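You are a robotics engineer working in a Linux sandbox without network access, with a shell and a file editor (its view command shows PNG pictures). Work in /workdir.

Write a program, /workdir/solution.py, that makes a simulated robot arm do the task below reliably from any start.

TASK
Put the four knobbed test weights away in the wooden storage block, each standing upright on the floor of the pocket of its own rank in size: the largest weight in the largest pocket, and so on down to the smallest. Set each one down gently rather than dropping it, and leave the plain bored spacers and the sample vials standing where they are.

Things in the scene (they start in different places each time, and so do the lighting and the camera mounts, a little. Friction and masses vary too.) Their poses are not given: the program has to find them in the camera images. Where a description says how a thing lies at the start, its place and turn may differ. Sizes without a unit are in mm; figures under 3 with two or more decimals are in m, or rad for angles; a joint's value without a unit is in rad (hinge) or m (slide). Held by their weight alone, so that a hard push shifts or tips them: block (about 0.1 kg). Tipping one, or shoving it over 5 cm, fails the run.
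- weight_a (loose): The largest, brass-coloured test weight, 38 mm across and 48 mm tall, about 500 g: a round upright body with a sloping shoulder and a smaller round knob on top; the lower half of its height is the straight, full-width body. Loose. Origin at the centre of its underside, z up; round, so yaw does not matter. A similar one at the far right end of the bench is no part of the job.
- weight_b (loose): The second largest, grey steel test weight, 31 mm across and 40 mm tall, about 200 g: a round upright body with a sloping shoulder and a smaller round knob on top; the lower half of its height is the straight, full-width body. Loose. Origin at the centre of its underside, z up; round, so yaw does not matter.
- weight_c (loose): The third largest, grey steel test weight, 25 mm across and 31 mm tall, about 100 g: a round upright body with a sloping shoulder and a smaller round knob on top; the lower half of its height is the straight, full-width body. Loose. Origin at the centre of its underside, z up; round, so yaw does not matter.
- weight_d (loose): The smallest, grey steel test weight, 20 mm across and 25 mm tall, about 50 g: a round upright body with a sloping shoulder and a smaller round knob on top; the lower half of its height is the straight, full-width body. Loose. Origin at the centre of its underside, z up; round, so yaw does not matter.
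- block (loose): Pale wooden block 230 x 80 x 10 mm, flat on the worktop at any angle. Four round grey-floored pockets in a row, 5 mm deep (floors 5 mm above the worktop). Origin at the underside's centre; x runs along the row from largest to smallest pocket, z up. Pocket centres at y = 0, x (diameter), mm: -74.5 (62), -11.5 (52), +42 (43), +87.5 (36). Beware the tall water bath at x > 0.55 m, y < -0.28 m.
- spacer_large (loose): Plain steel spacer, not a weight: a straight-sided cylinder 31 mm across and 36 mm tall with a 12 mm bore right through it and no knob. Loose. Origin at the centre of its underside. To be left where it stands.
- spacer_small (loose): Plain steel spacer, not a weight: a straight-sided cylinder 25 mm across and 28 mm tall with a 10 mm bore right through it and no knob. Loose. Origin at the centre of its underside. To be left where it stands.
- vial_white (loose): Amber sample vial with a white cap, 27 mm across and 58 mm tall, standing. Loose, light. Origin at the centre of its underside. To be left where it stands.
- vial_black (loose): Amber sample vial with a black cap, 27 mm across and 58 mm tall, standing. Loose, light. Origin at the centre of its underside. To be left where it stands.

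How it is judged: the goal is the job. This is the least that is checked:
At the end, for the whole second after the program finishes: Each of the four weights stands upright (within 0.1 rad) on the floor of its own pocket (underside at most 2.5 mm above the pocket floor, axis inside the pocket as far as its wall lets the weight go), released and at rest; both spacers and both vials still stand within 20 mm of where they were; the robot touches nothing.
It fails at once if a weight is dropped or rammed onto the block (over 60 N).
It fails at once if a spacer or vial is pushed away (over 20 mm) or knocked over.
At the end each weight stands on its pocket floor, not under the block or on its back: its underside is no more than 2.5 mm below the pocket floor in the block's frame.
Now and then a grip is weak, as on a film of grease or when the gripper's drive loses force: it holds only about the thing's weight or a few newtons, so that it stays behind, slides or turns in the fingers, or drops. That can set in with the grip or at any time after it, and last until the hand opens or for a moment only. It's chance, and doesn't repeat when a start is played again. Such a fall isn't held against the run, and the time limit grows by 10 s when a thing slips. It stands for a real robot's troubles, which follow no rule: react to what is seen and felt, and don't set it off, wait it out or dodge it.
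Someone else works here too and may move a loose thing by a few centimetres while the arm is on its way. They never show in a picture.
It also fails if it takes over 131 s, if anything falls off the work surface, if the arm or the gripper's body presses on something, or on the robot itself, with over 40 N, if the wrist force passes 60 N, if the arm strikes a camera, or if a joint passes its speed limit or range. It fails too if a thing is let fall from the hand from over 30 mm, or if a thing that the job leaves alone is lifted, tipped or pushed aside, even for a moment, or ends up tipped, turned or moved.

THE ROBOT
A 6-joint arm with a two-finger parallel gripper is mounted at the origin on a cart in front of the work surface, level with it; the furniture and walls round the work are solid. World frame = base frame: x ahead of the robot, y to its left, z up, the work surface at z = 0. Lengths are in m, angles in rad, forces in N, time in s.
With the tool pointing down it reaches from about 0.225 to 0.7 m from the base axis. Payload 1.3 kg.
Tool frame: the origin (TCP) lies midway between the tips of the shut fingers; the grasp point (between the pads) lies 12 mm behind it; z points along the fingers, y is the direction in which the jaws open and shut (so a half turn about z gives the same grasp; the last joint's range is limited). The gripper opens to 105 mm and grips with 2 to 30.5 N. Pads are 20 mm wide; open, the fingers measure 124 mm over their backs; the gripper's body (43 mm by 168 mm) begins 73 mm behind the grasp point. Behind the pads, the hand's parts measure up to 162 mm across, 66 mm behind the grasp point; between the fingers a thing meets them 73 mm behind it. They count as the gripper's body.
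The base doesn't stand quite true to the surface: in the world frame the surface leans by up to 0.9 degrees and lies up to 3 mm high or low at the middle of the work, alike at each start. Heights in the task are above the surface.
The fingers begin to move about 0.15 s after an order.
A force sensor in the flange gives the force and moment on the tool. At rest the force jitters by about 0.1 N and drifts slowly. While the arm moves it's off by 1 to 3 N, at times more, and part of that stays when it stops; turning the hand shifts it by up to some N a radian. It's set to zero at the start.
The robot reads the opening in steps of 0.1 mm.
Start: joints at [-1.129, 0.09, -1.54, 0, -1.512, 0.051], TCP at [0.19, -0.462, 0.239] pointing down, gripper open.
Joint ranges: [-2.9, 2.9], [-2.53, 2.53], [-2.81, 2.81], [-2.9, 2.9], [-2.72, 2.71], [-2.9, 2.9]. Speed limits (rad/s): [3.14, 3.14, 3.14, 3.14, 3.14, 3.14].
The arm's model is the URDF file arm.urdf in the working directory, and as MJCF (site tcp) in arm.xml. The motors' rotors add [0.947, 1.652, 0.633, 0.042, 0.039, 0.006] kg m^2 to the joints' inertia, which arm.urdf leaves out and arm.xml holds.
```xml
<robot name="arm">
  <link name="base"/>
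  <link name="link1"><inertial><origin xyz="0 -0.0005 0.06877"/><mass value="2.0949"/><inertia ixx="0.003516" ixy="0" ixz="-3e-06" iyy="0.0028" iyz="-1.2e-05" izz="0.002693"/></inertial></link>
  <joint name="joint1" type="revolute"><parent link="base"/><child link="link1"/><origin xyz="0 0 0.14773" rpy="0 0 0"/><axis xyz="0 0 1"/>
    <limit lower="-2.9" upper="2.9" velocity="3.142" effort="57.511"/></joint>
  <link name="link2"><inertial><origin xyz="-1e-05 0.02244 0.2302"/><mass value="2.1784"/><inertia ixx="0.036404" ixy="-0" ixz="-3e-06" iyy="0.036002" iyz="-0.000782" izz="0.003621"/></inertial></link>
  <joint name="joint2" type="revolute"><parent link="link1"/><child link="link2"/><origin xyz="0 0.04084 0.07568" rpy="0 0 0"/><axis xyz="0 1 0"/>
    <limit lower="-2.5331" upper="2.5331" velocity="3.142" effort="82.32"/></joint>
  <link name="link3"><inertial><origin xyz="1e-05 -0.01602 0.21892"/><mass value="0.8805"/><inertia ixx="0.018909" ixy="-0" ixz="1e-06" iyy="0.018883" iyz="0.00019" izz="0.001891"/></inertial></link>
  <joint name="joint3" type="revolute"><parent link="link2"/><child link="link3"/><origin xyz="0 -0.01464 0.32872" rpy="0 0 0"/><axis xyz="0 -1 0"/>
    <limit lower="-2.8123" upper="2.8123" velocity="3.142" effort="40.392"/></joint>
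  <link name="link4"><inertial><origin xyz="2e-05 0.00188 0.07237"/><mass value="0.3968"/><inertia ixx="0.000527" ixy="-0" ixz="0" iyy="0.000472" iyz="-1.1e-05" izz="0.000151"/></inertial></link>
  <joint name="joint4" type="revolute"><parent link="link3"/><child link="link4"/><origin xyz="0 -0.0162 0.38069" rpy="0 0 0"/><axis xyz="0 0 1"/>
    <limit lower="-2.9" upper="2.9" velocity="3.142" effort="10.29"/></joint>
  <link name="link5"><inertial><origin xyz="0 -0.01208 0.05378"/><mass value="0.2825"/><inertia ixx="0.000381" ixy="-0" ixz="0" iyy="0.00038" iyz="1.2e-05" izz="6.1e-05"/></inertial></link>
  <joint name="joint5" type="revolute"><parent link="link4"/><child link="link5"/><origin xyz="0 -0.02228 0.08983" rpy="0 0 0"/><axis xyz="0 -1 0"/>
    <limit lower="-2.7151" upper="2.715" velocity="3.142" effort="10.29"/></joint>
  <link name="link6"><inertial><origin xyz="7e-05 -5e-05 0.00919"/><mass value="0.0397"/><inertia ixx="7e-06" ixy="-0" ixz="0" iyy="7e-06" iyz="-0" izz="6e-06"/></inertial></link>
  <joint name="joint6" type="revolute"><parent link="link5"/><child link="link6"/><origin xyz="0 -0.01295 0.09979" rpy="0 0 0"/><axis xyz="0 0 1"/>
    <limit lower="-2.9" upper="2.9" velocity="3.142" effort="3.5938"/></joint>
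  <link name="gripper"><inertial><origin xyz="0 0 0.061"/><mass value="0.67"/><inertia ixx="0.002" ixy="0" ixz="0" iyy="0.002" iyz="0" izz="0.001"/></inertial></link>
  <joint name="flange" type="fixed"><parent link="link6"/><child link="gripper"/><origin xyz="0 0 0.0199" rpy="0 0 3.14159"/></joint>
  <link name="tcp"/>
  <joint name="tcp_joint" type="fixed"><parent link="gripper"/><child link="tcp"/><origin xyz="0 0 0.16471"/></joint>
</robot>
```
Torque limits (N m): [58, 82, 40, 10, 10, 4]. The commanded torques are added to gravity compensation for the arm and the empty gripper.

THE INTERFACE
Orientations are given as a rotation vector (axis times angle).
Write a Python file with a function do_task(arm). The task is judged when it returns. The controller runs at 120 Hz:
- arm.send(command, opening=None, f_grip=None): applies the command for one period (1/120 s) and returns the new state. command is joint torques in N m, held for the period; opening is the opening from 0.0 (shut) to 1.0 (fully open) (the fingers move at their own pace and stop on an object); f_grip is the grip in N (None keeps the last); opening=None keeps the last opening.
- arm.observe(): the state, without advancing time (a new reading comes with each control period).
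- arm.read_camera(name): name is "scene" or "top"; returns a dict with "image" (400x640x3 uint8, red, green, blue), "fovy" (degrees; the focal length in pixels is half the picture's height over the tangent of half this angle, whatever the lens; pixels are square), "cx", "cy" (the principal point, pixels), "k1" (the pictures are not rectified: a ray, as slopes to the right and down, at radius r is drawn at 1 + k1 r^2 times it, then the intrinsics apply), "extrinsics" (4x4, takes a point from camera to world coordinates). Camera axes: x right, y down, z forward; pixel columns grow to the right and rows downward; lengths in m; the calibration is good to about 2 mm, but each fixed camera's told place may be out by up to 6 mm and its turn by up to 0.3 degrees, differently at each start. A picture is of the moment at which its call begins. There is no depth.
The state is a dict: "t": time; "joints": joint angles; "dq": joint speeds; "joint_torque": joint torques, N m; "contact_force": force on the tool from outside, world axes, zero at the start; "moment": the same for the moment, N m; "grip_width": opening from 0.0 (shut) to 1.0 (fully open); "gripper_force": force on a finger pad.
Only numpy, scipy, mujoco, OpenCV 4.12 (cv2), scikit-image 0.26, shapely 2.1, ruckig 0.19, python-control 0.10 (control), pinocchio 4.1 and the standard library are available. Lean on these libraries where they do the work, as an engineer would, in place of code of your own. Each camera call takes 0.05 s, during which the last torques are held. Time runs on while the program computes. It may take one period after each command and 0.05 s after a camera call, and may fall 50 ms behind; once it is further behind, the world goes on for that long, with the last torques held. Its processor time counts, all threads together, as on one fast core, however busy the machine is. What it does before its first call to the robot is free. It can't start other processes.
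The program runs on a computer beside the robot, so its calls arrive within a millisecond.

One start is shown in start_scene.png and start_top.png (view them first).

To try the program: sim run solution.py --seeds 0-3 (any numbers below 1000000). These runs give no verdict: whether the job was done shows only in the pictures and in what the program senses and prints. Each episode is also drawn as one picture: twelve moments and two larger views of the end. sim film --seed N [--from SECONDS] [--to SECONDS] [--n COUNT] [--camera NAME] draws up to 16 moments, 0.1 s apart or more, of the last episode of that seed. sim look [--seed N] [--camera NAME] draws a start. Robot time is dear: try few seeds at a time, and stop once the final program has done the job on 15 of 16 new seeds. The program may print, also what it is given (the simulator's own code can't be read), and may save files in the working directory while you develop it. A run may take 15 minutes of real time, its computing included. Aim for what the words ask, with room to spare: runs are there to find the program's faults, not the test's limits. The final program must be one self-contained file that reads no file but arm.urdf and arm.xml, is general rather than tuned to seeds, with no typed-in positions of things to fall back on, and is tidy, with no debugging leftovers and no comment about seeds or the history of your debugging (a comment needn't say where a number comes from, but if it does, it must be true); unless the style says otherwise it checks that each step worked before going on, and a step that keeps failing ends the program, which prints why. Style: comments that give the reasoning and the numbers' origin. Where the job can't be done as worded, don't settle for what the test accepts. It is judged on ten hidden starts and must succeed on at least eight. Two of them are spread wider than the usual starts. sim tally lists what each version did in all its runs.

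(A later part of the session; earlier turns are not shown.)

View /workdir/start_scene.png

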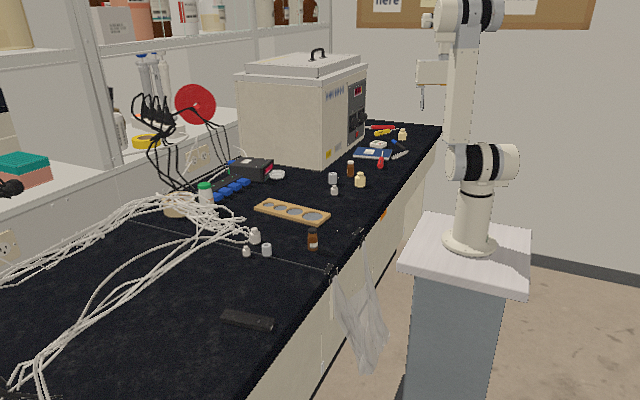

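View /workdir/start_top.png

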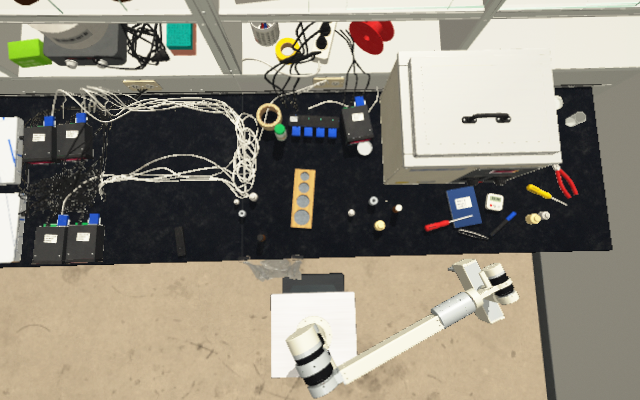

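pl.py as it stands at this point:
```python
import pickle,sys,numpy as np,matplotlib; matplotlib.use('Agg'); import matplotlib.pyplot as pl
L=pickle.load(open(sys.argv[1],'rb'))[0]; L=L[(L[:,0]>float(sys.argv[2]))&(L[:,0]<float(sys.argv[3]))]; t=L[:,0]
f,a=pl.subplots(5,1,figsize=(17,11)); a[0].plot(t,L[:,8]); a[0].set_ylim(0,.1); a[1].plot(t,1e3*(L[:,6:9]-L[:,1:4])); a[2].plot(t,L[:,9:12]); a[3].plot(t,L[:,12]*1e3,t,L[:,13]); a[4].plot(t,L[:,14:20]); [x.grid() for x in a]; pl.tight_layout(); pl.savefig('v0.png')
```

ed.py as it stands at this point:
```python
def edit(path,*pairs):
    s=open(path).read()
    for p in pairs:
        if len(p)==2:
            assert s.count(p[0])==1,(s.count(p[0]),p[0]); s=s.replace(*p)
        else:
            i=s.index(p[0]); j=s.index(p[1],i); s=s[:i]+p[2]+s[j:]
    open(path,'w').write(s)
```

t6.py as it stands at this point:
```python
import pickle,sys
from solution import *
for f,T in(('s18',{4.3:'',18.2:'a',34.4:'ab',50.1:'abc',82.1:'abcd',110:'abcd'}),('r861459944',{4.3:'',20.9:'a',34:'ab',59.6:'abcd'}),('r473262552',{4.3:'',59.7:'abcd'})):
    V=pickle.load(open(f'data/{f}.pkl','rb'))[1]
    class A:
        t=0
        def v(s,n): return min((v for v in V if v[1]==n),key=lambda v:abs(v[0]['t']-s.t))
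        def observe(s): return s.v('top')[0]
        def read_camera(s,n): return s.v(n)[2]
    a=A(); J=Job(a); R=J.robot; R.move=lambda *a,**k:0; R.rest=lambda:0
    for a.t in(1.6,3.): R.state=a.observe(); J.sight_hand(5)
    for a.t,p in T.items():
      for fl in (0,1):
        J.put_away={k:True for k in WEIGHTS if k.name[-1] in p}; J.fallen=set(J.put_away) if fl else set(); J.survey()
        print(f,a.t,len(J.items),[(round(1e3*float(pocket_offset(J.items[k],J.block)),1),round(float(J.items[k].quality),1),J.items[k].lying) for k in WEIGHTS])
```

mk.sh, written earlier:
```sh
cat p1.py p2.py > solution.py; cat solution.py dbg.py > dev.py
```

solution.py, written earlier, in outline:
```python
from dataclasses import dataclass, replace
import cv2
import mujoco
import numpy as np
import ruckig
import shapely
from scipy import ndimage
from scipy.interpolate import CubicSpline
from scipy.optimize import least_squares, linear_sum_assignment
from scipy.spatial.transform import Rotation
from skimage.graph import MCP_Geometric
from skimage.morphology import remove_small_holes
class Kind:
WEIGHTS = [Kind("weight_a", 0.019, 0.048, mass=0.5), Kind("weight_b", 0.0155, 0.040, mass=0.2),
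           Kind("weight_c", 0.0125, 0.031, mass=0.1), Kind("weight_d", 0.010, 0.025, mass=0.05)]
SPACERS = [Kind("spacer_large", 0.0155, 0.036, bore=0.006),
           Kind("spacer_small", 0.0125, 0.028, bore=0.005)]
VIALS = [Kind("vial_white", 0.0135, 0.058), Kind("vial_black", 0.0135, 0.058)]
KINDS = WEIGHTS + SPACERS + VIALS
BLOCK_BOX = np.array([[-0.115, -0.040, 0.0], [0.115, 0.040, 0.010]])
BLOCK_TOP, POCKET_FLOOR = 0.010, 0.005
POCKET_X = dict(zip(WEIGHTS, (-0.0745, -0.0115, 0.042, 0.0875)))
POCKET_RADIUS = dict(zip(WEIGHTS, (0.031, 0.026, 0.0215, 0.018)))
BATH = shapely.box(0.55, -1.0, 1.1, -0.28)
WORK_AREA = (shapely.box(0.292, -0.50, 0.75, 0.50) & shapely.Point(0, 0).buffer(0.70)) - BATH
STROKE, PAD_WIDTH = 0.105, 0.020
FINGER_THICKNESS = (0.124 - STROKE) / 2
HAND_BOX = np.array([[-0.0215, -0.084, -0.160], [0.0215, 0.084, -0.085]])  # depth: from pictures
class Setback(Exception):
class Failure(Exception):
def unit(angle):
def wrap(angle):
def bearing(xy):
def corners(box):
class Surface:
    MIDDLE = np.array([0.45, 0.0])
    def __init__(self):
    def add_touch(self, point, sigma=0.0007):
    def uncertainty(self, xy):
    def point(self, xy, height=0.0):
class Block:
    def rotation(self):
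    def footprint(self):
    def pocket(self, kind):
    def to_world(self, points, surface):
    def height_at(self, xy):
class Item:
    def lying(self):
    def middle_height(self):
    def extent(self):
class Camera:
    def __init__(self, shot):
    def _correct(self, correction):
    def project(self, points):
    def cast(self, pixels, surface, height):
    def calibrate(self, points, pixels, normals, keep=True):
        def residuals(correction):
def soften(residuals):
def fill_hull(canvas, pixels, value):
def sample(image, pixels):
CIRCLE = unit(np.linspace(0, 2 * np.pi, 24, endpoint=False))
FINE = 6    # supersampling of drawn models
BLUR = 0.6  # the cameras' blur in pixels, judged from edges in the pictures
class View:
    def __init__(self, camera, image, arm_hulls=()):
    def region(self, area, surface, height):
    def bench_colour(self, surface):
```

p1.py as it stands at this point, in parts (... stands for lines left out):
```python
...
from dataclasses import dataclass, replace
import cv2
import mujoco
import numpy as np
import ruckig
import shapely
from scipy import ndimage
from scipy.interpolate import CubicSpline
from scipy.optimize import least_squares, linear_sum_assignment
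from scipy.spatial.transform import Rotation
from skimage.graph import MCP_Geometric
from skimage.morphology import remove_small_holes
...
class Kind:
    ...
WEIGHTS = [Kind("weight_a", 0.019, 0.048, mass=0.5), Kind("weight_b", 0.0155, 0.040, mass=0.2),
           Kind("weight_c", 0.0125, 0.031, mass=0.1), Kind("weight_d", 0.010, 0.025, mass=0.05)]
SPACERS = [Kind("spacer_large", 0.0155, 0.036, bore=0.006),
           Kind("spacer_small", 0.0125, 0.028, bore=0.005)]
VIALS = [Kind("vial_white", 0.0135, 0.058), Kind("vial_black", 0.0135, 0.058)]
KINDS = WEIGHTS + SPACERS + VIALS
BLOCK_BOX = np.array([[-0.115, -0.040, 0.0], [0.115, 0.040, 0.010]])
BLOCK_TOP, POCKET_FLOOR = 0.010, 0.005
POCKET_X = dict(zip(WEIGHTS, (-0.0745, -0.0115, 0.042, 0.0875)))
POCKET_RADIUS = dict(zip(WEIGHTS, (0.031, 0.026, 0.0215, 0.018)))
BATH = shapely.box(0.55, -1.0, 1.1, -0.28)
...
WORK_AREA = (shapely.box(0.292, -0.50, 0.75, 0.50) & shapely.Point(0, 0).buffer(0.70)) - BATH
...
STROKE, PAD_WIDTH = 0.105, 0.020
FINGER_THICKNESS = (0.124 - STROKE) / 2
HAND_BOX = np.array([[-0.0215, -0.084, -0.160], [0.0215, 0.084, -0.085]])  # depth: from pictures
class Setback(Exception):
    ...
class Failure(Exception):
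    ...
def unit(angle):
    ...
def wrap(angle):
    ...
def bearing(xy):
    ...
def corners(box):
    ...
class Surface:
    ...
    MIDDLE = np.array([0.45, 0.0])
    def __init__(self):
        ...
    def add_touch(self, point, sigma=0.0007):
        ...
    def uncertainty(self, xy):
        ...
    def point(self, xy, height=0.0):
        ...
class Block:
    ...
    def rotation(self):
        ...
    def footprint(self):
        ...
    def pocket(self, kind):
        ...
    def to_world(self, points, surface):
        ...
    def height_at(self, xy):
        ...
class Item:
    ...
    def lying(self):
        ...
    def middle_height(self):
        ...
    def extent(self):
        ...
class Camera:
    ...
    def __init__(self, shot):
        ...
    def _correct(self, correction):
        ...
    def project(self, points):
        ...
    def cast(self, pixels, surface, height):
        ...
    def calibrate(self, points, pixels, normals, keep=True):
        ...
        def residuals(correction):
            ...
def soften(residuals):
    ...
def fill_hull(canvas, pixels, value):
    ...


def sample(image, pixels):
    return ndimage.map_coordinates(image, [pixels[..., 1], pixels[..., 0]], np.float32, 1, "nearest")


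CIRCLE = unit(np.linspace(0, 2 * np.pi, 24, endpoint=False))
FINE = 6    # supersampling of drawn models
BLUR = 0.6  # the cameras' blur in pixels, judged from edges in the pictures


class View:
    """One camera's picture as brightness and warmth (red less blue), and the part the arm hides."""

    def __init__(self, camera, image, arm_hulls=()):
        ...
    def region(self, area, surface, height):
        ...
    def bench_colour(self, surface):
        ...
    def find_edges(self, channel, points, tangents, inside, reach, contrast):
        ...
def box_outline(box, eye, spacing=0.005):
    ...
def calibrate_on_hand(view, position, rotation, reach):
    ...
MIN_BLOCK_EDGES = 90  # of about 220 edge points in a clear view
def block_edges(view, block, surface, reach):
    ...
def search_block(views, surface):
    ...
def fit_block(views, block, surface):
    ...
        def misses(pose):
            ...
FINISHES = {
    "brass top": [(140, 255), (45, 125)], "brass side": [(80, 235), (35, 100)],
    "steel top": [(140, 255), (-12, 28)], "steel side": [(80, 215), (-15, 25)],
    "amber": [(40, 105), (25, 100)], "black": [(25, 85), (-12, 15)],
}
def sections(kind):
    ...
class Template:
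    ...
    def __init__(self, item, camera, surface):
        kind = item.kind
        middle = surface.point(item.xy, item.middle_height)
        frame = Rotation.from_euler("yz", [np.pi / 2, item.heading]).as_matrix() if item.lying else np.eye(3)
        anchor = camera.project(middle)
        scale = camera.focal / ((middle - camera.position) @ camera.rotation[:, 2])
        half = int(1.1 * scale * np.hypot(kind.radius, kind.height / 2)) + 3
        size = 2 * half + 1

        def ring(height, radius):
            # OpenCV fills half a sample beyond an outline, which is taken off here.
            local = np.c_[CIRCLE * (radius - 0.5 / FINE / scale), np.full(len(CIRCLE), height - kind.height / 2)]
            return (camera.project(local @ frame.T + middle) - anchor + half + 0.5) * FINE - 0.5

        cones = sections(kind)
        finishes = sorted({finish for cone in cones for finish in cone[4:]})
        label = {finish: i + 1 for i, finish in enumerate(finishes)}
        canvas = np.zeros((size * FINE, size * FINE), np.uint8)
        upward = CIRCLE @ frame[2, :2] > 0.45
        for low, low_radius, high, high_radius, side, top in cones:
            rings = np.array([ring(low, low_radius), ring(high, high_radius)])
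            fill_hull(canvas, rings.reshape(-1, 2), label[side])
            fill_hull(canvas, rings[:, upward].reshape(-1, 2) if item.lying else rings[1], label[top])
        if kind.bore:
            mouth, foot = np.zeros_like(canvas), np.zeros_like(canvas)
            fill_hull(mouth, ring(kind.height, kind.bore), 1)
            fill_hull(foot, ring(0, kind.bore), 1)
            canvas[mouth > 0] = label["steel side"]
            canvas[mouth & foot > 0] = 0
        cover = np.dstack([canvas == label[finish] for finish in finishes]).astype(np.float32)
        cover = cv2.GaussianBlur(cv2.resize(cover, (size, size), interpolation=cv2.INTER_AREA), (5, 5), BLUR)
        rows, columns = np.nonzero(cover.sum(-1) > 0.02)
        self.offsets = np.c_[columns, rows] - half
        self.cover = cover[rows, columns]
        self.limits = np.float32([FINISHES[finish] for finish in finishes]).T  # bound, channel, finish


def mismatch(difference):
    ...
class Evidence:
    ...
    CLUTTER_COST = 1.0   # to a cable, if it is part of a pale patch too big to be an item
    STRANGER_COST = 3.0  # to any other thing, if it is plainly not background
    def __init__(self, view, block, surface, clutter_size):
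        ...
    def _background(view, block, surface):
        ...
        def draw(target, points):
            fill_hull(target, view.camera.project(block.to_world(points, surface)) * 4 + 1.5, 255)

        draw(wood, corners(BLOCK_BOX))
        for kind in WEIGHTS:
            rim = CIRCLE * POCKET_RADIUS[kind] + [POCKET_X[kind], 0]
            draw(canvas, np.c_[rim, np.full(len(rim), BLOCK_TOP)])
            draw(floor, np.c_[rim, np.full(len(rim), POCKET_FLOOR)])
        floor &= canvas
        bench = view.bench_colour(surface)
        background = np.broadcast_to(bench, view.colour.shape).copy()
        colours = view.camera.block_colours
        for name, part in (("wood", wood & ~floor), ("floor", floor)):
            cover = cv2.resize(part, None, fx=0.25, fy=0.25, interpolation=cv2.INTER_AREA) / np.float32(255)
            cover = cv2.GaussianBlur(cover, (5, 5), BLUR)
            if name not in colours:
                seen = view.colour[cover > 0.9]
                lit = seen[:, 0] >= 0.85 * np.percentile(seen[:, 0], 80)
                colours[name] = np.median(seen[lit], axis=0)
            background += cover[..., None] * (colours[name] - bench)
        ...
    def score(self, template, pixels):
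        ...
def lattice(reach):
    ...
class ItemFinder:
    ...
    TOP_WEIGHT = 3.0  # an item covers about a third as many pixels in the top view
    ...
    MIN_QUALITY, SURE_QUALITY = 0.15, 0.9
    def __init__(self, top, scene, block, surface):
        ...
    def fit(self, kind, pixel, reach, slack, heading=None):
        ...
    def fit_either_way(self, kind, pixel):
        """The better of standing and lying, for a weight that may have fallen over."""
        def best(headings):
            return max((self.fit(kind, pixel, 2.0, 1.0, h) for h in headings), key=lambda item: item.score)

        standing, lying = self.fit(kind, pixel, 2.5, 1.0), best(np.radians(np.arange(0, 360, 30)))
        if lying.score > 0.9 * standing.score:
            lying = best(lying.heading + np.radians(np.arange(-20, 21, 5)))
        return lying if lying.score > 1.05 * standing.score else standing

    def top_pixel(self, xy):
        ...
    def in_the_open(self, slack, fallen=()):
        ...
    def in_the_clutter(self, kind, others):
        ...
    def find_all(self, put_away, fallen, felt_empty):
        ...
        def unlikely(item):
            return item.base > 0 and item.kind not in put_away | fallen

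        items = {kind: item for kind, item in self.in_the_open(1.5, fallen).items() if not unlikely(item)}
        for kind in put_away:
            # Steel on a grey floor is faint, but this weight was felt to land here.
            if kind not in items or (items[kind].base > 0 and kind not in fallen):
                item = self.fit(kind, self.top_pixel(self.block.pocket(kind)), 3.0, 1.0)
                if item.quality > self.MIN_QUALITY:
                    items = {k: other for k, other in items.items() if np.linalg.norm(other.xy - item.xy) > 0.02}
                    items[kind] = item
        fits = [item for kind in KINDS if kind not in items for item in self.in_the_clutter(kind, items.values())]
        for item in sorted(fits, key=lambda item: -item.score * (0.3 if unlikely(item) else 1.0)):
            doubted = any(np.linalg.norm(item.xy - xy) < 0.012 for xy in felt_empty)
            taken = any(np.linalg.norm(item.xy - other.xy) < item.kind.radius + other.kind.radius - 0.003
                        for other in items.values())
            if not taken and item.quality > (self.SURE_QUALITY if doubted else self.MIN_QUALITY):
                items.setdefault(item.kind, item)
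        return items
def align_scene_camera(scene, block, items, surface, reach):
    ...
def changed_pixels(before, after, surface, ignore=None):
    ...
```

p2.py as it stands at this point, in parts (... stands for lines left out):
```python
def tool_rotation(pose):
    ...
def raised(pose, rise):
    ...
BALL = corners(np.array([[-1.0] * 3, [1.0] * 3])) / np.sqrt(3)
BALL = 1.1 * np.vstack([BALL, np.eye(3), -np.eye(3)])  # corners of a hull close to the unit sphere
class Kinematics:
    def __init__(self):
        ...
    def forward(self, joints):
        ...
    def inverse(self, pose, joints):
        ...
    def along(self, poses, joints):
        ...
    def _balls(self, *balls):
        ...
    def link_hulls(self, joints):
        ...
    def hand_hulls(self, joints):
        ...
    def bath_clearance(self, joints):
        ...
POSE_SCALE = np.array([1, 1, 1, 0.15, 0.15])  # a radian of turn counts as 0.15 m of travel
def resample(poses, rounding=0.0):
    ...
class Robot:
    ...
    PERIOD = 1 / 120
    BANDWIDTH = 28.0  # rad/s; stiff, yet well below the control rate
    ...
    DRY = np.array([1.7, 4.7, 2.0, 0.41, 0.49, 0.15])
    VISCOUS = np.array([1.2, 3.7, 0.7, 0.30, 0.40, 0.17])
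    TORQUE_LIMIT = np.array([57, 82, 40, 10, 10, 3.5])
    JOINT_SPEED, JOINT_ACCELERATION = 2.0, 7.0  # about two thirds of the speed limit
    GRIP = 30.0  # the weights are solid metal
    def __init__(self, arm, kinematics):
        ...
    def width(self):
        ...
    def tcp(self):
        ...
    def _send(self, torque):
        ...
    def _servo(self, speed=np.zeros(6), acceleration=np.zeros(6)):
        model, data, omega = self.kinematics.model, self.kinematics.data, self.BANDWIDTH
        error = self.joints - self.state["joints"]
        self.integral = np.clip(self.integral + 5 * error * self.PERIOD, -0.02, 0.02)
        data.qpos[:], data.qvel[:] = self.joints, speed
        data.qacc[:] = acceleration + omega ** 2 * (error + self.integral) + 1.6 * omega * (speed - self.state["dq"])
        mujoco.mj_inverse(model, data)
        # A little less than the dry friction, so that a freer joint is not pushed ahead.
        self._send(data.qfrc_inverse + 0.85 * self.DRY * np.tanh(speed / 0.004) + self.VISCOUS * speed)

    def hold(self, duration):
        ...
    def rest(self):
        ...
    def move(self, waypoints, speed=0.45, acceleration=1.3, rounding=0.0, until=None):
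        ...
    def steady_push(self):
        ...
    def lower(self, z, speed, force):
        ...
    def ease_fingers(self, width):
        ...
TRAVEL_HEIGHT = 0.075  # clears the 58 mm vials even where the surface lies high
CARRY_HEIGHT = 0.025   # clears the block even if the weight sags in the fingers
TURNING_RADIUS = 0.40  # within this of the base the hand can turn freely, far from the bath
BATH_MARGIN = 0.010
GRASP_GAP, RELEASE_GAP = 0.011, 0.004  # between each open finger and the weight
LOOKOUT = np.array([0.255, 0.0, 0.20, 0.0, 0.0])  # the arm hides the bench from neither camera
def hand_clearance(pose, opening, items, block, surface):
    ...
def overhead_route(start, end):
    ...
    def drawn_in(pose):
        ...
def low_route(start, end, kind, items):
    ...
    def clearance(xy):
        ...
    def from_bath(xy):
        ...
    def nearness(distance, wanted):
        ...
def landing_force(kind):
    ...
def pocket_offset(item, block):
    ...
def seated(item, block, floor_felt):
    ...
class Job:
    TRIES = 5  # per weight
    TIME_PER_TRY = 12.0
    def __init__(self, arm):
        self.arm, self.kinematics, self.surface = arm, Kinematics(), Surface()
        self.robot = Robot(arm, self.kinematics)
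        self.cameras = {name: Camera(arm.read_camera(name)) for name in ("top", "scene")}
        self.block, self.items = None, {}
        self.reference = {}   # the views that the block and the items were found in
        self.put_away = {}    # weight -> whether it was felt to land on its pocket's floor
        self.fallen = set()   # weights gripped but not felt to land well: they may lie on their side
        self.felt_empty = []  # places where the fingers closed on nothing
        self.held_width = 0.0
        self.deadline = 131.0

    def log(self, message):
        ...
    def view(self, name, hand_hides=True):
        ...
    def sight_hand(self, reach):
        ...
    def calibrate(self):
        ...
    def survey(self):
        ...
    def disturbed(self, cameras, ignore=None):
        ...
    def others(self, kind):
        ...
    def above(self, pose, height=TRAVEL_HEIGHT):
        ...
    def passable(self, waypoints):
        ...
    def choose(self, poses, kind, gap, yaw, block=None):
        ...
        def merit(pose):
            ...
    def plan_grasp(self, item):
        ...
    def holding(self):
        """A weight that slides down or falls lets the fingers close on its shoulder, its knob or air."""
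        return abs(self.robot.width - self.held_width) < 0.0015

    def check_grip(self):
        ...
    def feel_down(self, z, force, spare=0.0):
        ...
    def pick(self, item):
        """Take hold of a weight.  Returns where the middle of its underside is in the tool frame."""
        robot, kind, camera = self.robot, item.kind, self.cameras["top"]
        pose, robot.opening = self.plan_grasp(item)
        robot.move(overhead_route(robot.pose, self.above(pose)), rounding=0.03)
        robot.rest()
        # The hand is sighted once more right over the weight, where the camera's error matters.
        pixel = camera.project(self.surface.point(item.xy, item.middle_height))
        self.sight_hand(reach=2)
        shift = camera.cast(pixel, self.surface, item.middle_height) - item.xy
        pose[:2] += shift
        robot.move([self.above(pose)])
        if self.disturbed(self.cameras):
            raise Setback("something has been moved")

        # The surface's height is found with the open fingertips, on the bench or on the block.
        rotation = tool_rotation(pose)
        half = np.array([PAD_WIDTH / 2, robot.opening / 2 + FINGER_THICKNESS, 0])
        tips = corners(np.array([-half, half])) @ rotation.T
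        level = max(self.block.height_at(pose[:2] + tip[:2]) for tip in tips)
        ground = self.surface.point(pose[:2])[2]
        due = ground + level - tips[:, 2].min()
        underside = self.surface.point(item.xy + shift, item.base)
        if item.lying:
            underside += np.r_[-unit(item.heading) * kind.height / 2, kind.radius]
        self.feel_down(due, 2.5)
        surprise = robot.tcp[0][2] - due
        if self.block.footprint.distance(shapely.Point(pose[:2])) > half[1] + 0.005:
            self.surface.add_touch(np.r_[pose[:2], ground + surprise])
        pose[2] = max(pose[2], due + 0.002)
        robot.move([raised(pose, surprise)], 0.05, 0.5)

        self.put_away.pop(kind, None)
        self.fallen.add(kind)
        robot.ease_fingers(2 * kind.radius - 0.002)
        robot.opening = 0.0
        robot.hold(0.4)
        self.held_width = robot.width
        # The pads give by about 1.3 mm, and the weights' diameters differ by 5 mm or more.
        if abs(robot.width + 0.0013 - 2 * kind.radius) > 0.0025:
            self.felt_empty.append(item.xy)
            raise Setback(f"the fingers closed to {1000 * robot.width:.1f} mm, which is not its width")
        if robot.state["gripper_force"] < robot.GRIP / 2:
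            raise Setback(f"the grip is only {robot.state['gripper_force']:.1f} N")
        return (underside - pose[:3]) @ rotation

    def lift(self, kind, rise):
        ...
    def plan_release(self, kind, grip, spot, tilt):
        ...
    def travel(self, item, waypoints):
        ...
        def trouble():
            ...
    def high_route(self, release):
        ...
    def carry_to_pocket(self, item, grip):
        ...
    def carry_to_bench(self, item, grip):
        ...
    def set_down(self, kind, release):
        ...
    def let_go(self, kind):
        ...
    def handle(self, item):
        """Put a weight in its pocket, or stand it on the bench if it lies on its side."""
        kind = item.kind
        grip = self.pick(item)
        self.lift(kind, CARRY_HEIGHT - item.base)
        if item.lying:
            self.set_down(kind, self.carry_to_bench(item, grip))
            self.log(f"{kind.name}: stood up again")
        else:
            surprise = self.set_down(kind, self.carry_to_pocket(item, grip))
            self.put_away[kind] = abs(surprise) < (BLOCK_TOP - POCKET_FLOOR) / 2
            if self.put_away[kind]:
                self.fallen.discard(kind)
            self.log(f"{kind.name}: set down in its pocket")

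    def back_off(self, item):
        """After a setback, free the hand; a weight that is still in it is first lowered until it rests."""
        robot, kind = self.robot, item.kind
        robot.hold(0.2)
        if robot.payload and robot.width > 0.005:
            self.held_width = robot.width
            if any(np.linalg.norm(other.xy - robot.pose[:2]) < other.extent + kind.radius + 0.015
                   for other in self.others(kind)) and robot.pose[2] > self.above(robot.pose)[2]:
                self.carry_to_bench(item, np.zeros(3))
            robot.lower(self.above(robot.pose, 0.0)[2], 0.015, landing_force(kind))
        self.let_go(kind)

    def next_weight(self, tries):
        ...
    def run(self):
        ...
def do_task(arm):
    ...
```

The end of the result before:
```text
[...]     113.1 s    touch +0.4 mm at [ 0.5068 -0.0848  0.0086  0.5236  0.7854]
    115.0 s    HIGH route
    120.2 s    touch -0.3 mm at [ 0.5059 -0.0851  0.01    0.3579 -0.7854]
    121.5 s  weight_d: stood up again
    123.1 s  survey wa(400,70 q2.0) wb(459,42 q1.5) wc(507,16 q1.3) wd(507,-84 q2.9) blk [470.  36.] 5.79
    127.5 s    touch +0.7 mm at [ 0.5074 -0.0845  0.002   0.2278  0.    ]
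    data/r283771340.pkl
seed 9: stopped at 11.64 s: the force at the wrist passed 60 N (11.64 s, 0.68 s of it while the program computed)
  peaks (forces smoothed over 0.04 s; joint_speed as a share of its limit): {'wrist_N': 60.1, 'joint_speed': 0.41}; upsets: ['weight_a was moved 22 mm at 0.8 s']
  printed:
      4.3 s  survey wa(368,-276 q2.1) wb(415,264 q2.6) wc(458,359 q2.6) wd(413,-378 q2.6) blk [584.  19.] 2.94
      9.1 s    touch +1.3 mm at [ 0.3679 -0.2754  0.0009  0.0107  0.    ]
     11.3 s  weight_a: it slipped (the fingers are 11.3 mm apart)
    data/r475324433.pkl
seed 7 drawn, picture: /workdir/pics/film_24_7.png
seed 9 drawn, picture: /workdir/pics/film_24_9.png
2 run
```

```bash
cd /workdir; python3 pl.py data/r475324433.pkl 10 12; python3 - <<'E'
import pickle,numpy as np,cv2
np.set_printoptions(suppress=True,linewidth=150,precision=2)
L=pickle.load(open('data/r475324433.pkl','rb'))[0]
print((L[-130::4][:,[0,3,6,7,8,9,10,11,12,13]]*[1,1e3,1e3,1e3,1e3,1,1,1,1e3,1]))
from solution import *
V=pickle.load(open('data/r283771340.pkl','rb'))[1]; t=[]
for T,p in((18.6,(.42,.05)),(55.5,(.5,0)),(80,(.53,-.01)),(91.4,(.53,-.01))):
    w=[v for v in V if abs(v[0]['t']-T)<.15]; ims=[]
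    for s,n,sh in w[:2]:
        u,v=Camera(sh).project(np.r_[p,.02]).astype(int)-20; ims.append(cv2.resize(sh['image'][v:v+40,u:u+40],None,fx=11,fy=11,interpolation=cv2.INTER_CUBIC))
    t.append(np.hstack(ims))
cv2.imwrite('v.png',np.vstack([np.hstack(t[:2]),np.hstack(t[2:])])[...,::-1])
E
sim film --seed 9 --from 10.4 --to 11.64 --n 6
```

View /workdir/v.png

```text
[[  10.56   15.7   367.91 -275.37   15.45   -1.4     2.27   -4.08   36.64   29.99]
 [  10.59   15.76  367.95 -275.39   15.6    -1.19    1.53   -6.94   36.64   29.99]
 [  10.62   16.01  367.9  -275.35   16.26   -1.04    1.68   -7.48   36.64   29.99]
 [  10.66   16.54  367.95 -275.39   17.32   -0.7     1.61   -7.28   36.64   29.99]
 [  10.69   17.49  367.99 -275.41   18.57   -1.28    1.39   -7.07   36.64   29.99]
 [  10.72   18.88  367.97 -275.41   20.08   -0.39    1.43   -7.18   36.64   29.99]
 [  10.76   20.71  367.92 -275.38   21.91   -1.1     1.59   -6.04   36.64   29.99]
 [  10.79   22.9   367.89 -275.35   24.08   -1.66    1.57   -6.74   36.64   29.99]
 [  10.82   25.35  367.89 -275.34   26.49   -0.56    2.35   -6.38   36.64   29.99]
 [  10.86   27.92  367.83 -275.33   28.99   -1.06    1.59   -4.23   36.64   29.99]
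 [  10.89   30.51  367.89 -275.32   31.55    0.01    1.77   -5.76   36.64   30.  ]
 [  10.93   33.    367.92 -275.36   33.91   -0.09    1.71   -5.98   36.51   29.99]
 [  10.96   35.25  367.94 -275.39   36.05   -0.47    2.04   -5.19   36.51   29.99]
 [  10.99   37.17  367.96 -275.4    37.8    -0.44    2.38   -5.84   36.51   29.99]
 [  11.03   38.65  367.97 -275.4    39.11   -0.97    2.1    -6.26   36.38   29.99]
 [  11.06   39.69  367.97 -275.41   40.01   -1.16    2.09   -6.07   36.38   29.99]
 [  11.09   40.3   367.98 -275.42   40.52   -1.13    1.96   -5.39   36.25   29.99]
 [  11.12   40.6   367.97 -275.4    40.71   -1.18    1.46   -5.68   35.99   29.98]
 [  11.16   40.69  367.96 -275.4    40.72   -1.48    1.61   -5.91   35.34   29.94]
 [  11.19   40.7   368.73 -275.66   42.03    0.21   11.67   20.17   22.74   30.25]
 [  11.22   40.7   369.21 -275.93   44.28   -1.04    4.14   21.2    19.88   31.75]
 [  11.26   40.7   369.25 -275.81   45.51   -0.34    6.61   25.7    18.19   32.95]
 [  11.29   40.7   369.42 -275.74   47.59    2.74    8.78   30.74   11.3    16.44]
 [  11.32   40.7   369.33 -276.28   48.4     0.16    0.84   24.25    5.59   12.32]
 [  11.36   40.7   369.13 -276.82   48.56   -0.59    1.99   27.39    2.86   14.22]
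 [  11.39   40.7   369.07 -276.92   48.6    -0.15    2.3    29.39    1.43   15.21]
 [  11.43   40.7   369.04 -276.98   48.58   -0.44    2.43   33.6     0.78   17.37]
 [  11.46   40.7   369.03 -277.14   48.56   -0.14    3.25   38.33    0.52   19.58]
 [  11.49   40.7   369.02 -277.15   48.52   -0.8     3.74   42.6     0.52   21.64]
 [  11.53   40.7   369.02 -277.15   48.48   -0.29    3.43   50.77    0.52   25.71]
 [  11.56   40.7   369.   -277.14   48.44    0.69    3.78   54.38    0.52   27.76]
 [  11.59   40.7   368.99 -277.14   48.42    0.56    3.61   57.84    0.52   29.6 ]
 [  11.62   40.7   368.98 -277.14   48.4     1.12    3.5    61.38    0.52   31.22]]
picture: /workdir/pics/part_0_9.png
```

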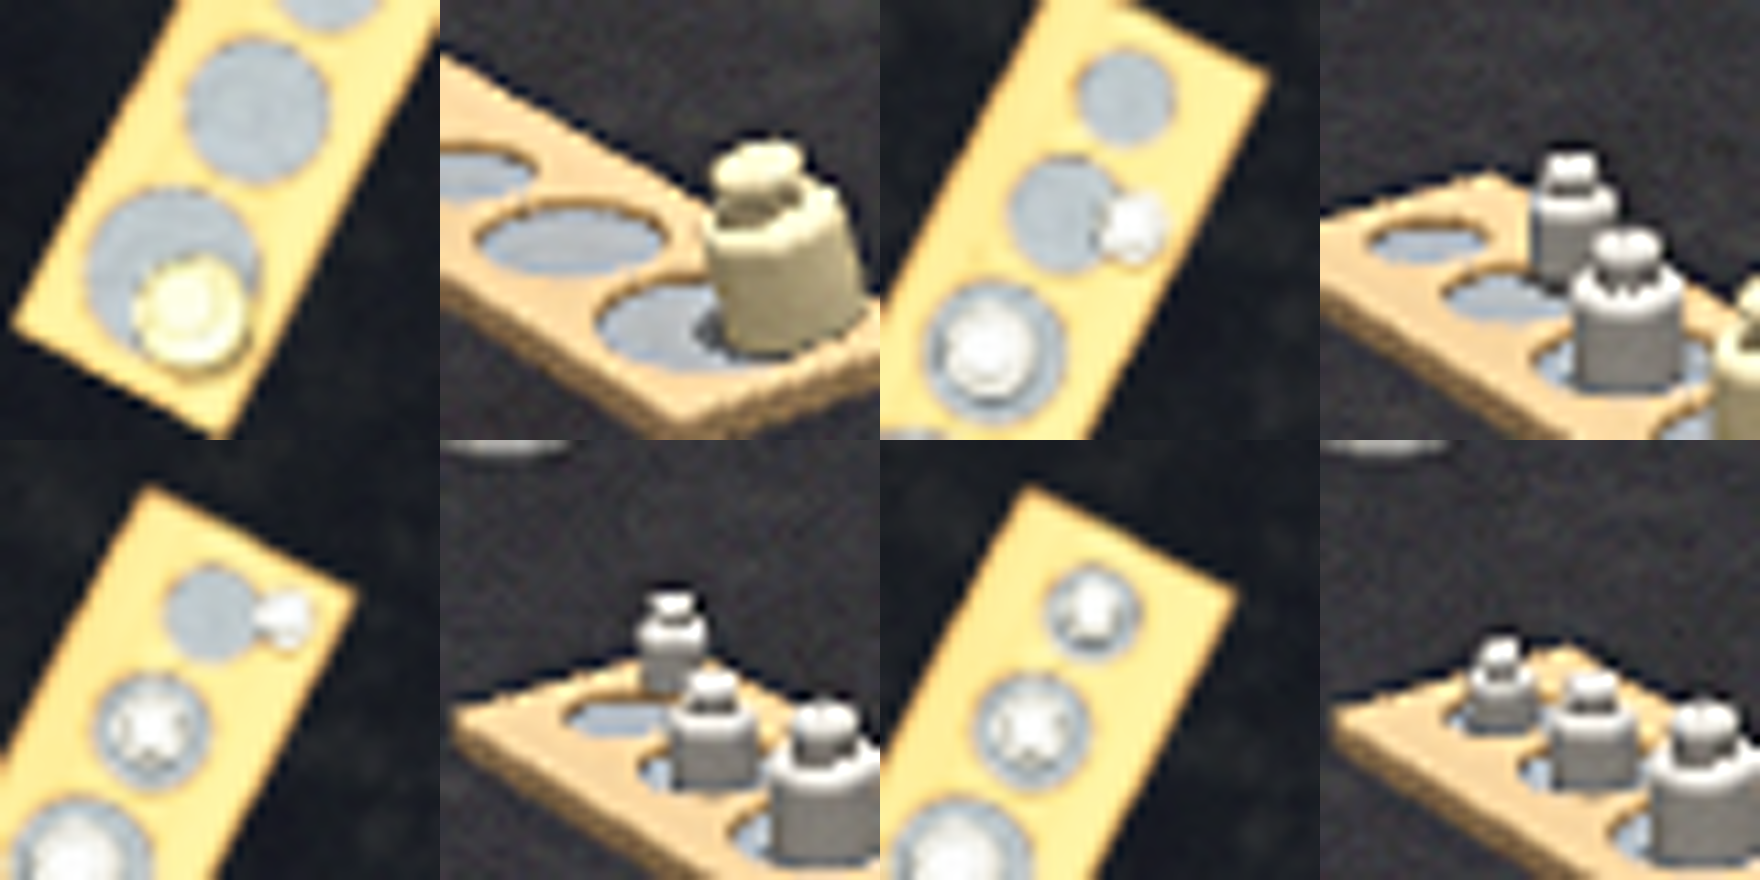

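```bash
cd /workdir; cat > t7.py <<'E'
import pickle,sys
from solution import *
f0=ItemFinder.fit_either_way
def few(s,k,p):
    r=f0(s,k,p); st=s.fit(k,p,2.5,1.); ly=max((s.fit(k,p,2.,1.,h) for h in np.radians(np.arange(0,360,10))),key=lambda i:i.score)
    if np.linalg.norm(r.xy-near)<.02: print('   ',p.round(1),st.xy.round(3),st.base,round(st.score),round(st.quality,2),'lying',round(ly.score),round(ly.quality,2),r.lying)
    return r
ItemFinder.fit_either_way=few
for f,T in(('r283771340',{4.3:('','',0),18.6:('','a',(.391,.063)),55.5:('ab','c',(.502,-.007)),80:('abc','d',(.545,-.03)),91.4:('abcd','d',(.55,0)),107.2:('abc','d',(.503,-.087))}),('r995438770',{4.8:('','',0),21.6:('','c',(.381,.318))})):
    V=pickle.load(open(f'data/{f}.pkl','rb'))[1]
    class A:
        t=0
        def v(s,n): return min((v for v in V if v[1]==n),key=lambda v:abs(v[0]['t']-s.t))
        def observe(s): return s.v('top')[0]
        def read_camera(s,n): return s.v(n)[2]
    a=A(); J=Job(a); R=J.robot; R.move=lambda *a,**k:0; R.rest=lambda:0
    for a.t in(1.6,2.9): R.state=a.observe(); J.sight_hand(5)
    for a.t,(p,fl,near) in T.items():
        J.put_away={k:True for k in WEIGHTS if k.name[-1] in p}; J.fallen={k for k in WEIGHTS if k.name[-1] in fl}; print(a.t,a.v('top')[0]['t']); J.survey()
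        if a.t==91.4:
            F=ItemFinder(*J.reference.values(),J.block,J.surface); o=[]
            for e in(F.top,F.scene):
                u,v=e.camera.project(np.r_[.5,.02,.01]).astype(int)-40; o.append(cv2.resize((e.foreground*100+e.clutter*155).astype('u1')[v:v+80,u:u+80],None,fx=6,fy=6,interpolation=0))
            cv2.imwrite('v.png',np.hstack(o))
E
python3 t7.py
```

View /workdir/v.png

```text
4.3 4.2833
18.6 18.5583
    [293.7 222.7] [0.391 0.063] 0.005 715 1.51 lying 650 1.24 False
    [291.2 218.4] [0.396 0.064] 0.005 609 1.28 lying 466 0.88 False
55.5 55.45
    [312.1 192.7] [ 0.502 -0.007] 0.01 310 1.62 lying 221 1.07 False
    [305.5 190.7] [0.5   0.009] 0.005 54 0.28 lying 55 0.26 False
80 79.9833
    [319.  180.1] [ 0.545 -0.029] 0.01 258 2.14 lying 176 1.34 False
    [310.9 180. ] [ 0.543 -0.013] 0.005 20 0.17 lying 49 0.37 True
91.4 91.3833
    [310.9 180.5] [ 0.548 -0.004] 0.005 131 1.07 lying 139 1.02 True
107.2 107.1917
    [332.2 191. ] [ 0.507 -0.084] 0.0 266 2.26 lying 378 2.91 True
4.8 4.8333
21.6 21.5583
    [230.4 233.5] [0.38  0.326] 0.0 503 1.89 lying 720 2.45 True
```

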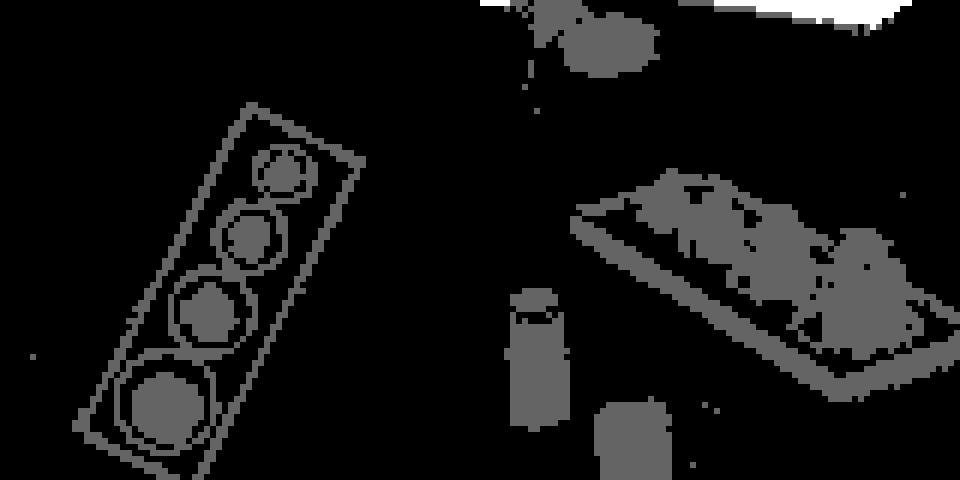

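```bash
cd /workdir; python3 - <<'E'
from ed import edit
edit('p1.py',
("BLUR = 0.6  # the cameras' blur in pixels, judged from edges in the pictures","BLUR, COLOUR_BLUR = 0.6, 1.2  # the cameras' blur in pixels, judged from edges in the pictures"),
("FINE = 6    #","FINE = 6  #"),
("            cover = cv2.GaussianBlur(cover, (5, 5), BLUR)\n            if name","            cover = np.dstack([cv2.GaussianBlur(cover, (7, 7), blur) for blur in (BLUR, COLOUR_BLUR)])\n            if name"),
("view.colour[cover > 0.9]","view.colour[cover[..., 1] > 0.9]"),
("background += cover[..., None] *","background += cover *"),
("        return lying if lying.score > 1.05 *","        # One that really lies scores about 1.4 times better as lying; one that stands, up to 1.1.\n        return lying if lying.score > 1.2 *"),
("            if not taken and item.quality > (self.SURE_QUALITY if doubted else self.MIN_QUALITY):\n                items.setdefault(item.kind, item)\n",
"""            needed = self.SURE_QUALITY if doubted else self.MIN_QUALITY
            if item.kind not in items and not taken and item.quality > needed:
                if item.kind in fallen:
                    second = self.fit_either_way(item.kind, self.top_pixel(item.xy))
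                    item = second if second.quality > self.SURE_QUALITY else item
                items[item.kind] = item
"""))
edit('p2.py',
("        self.integral = np.clip(self.integral + 5 * error * self.PERIOD, -0.02, 0.02)\n",
"""        # Against an obstacle the integrator would only press harder and harder, so there it is drained.
        pressing = np.linalg.norm(self.force) > 20.0
        self.integral = 0.9 * self.integral if pressing else (self.integral + 5 * error * self.PERIOD).clip(-0.02, 0.02)
"""),
("""        robot.ease_fingers(2 * kind.radius - 0.002)
        robot.opening = 0.0
""","""        # The fingers are sent only a little past the weight's width.  If it slides out they
        # then stop, rather than wedge it down and the hand up on its sloping shoulder.
        robot.ease_fingers(2 * kind.radius - 0.005)
"""),
('lets the fingers close on its shoulder, its knob or air."""','lets the fingers close further."""'),
("abs(self.robot.width - self.held_width) < 0.0015","self.robot.width > self.held_width - 0.0015"),
("if robot.payload and robot.width > 0.005:","if robot.payload and robot.width > robot.opening + 0.001:"),
("        tips = corners(np.array([-half, half])) @ rotation.T\n","""        across = np.outer([-1, 1], np.linspace(robot.opening / 2, half[1], 3))
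        tips = np.stack(np.meshgrid(np.linspace(-half[0], half[0], 5), across, 0), axis=-1).reshape(-1, 3) @ rotation.T
"""),
("        surprise = robot.tcp[0][2] - due\n","\n        self.put_away.pop",'''        contact, surprise = robot.tcp[0][2], 0.0
        # Near the block's steps it is not certain which level was touched, so nothing is learnt there.
        if self.block.footprint.distance(shapely.Point(pose[:2])) > half[1] + 0.005:
            surprise = contact - due
            self.surface.add_touch(np.r_[pose[:2], ground + surprise])
        pose[2] = max(pose[2], contact - surprise + 0.002)
        robot.move([raised(pose, surprise)], 0.05, 0.5)
'''),
("        kind = item.kind\n        grip = self.pick(item)","        kind, troubled = item.kind, item.kind in self.fallen\n        grip = self.pick(item)"),
("            if self.put_away[kind]:\n","            if self.put_away[kind] and not troubled:\n"),
("# weights gripped but not felt to land well: they may lie on their side","# weights whose handling once went wrong: they may lie on their side"),
)
E
for b in 0.6 1.2 1.6; do sed -i -E "s/^(BLUR, COLOUR_BLUR = 0.6, )[0-9.]+/\1$b/" p1.py; sh mk.sh; echo == $b; python3 t7.py | grep lying; python3 t6.py | sed -n '10p;20p;24p'; done
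```

```text
== 0.6
    [293.7 222.7] [0.391 0.063] 0.005 715 1.51 lying 650 1.24 False
    [291.2 218.4] [0.396 0.064] 0.005 609 1.28 lying 466 0.88 False
    [312.1 192.7] [ 0.502 -0.007] 0.01 310 1.62 lying 221 1.07 False
    [305.5 190.7] [0.5   0.009] 0.005 54 0.28 lying 55 0.26 False
    [319.  180.1] [ 0.545 -0.029] 0.01 258 2.14 lying 176 1.34 False
    [310.9 180. ] [ 0.543 -0.013] 0.005 20 0.17 lying 49 0.37 True
    [310.9 180.5] [ 0.548 -0.004] 0.005 131 1.07 lying 139 1.02 False
    [332.2 191. ] [ 0.507 -0.084] 0.0 266 2.26 lying 378 2.91 True
    [230.4 233.5] [0.38  0.326] 0.0 503 1.89 lying 720 2.45 True
s18 82.1 8 [(3.5, 0.9, False), (2.6, 1.0, False), (2.0, 1.4, False), (1.0, 1.6, False)]
r861459944 59.6 8 [(1.2, 2.0, False), (2.0, 1.6, False), (0.7, 1.7, False), (0.9, 1.7, False)]
r473262552 59.7 8 [(0.8, 2.1, False), (1.4, 1.5, False), (1.4, 1.4, False), (0.6, 1.6, False)]
== 1.2
    [291.2 218.4] [0.396 0.064] 0.005 598 1.26 lying 470 0.88 False
    [312.3 192.8] [ 0.502 -0.007] 0.01 287 1.5 lying 201 0.97 False
    [305.5 190.7] [0.503 0.009] 0.005 40 0.21 lying 59 0.29 True
    [317.9 179.3] [ 0.545 -0.029] 0.01 240 1.99 lying 171 1.27 False
    [310.8 180. ] [ 0.548 -0.005] 0.005 137 1.12 lying 154 1.13 False
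    [332.2 191. ] [ 0.507 -0.084] 0.0 266 2.26 lying 378 2.91 True
    [230.4 233.5] [0.38  0.326] 0.0 503 1.89 lying 720 2.45 True
s18 82.1 8 [(3.4, 0.9, False), (2.9, 1.0, False), (2.6, 1.4, False), (1.7, 1.5, False)]
r861459944 59.6 8 [(1.5, 2.0, False), (2.5, 1.6, False), (1.0, 1.7, False), (0.9, 1.8, False)]
r473262552 59.7 8 [(0.8, 2.1, False), (1.5, 1.5, False), (1.8, 1.5, False), (0.7, 1.8, False)]
== 1.6
    [291.2 218.4] [0.396 0.064] 0.005 592 1.24 lying 465 0.87 False
    [311.5 191.6] [ 0.502 -0.007] 0.01 274 1.43 lying 191 0.92 False
    [310.9 180. ] [ 0.546 -0.011] 0.005 64 0.52 lying 94 0.7 True
    [317.2 180.7] [ 0.545 -0.029] 0.01 229 1.9 lying 170 1.25 False
    [310.8 180. ] [ 0.548 -0.005] 0.005 144 1.18 lying 166 1.22 False
    [332.2 191. ] [ 0.507 -0.084] 0.0 266 2.26 lying 378 2.91 True
    [230.4 233.5] [0.38  0.326] 0.0 503 1.89 lying 720 2.45 True
s18 82.1 8 [(2.5, 0.7, False), (3.9, 0.4, False), (4.9, 0.7, False), (3.2, 0.7, False)]
r861459944 59.6 8 [(1.2, 2.0, False), (2.6, 1.7, False), (1.0, 1.8, False), (1.0, 1.9, False)]
r473262552 59.7 8 [(0.7, 2.1, False), (1.8, 1.5, False), (1.9, 1.6, False), (0.9, 1.8, False)]
```

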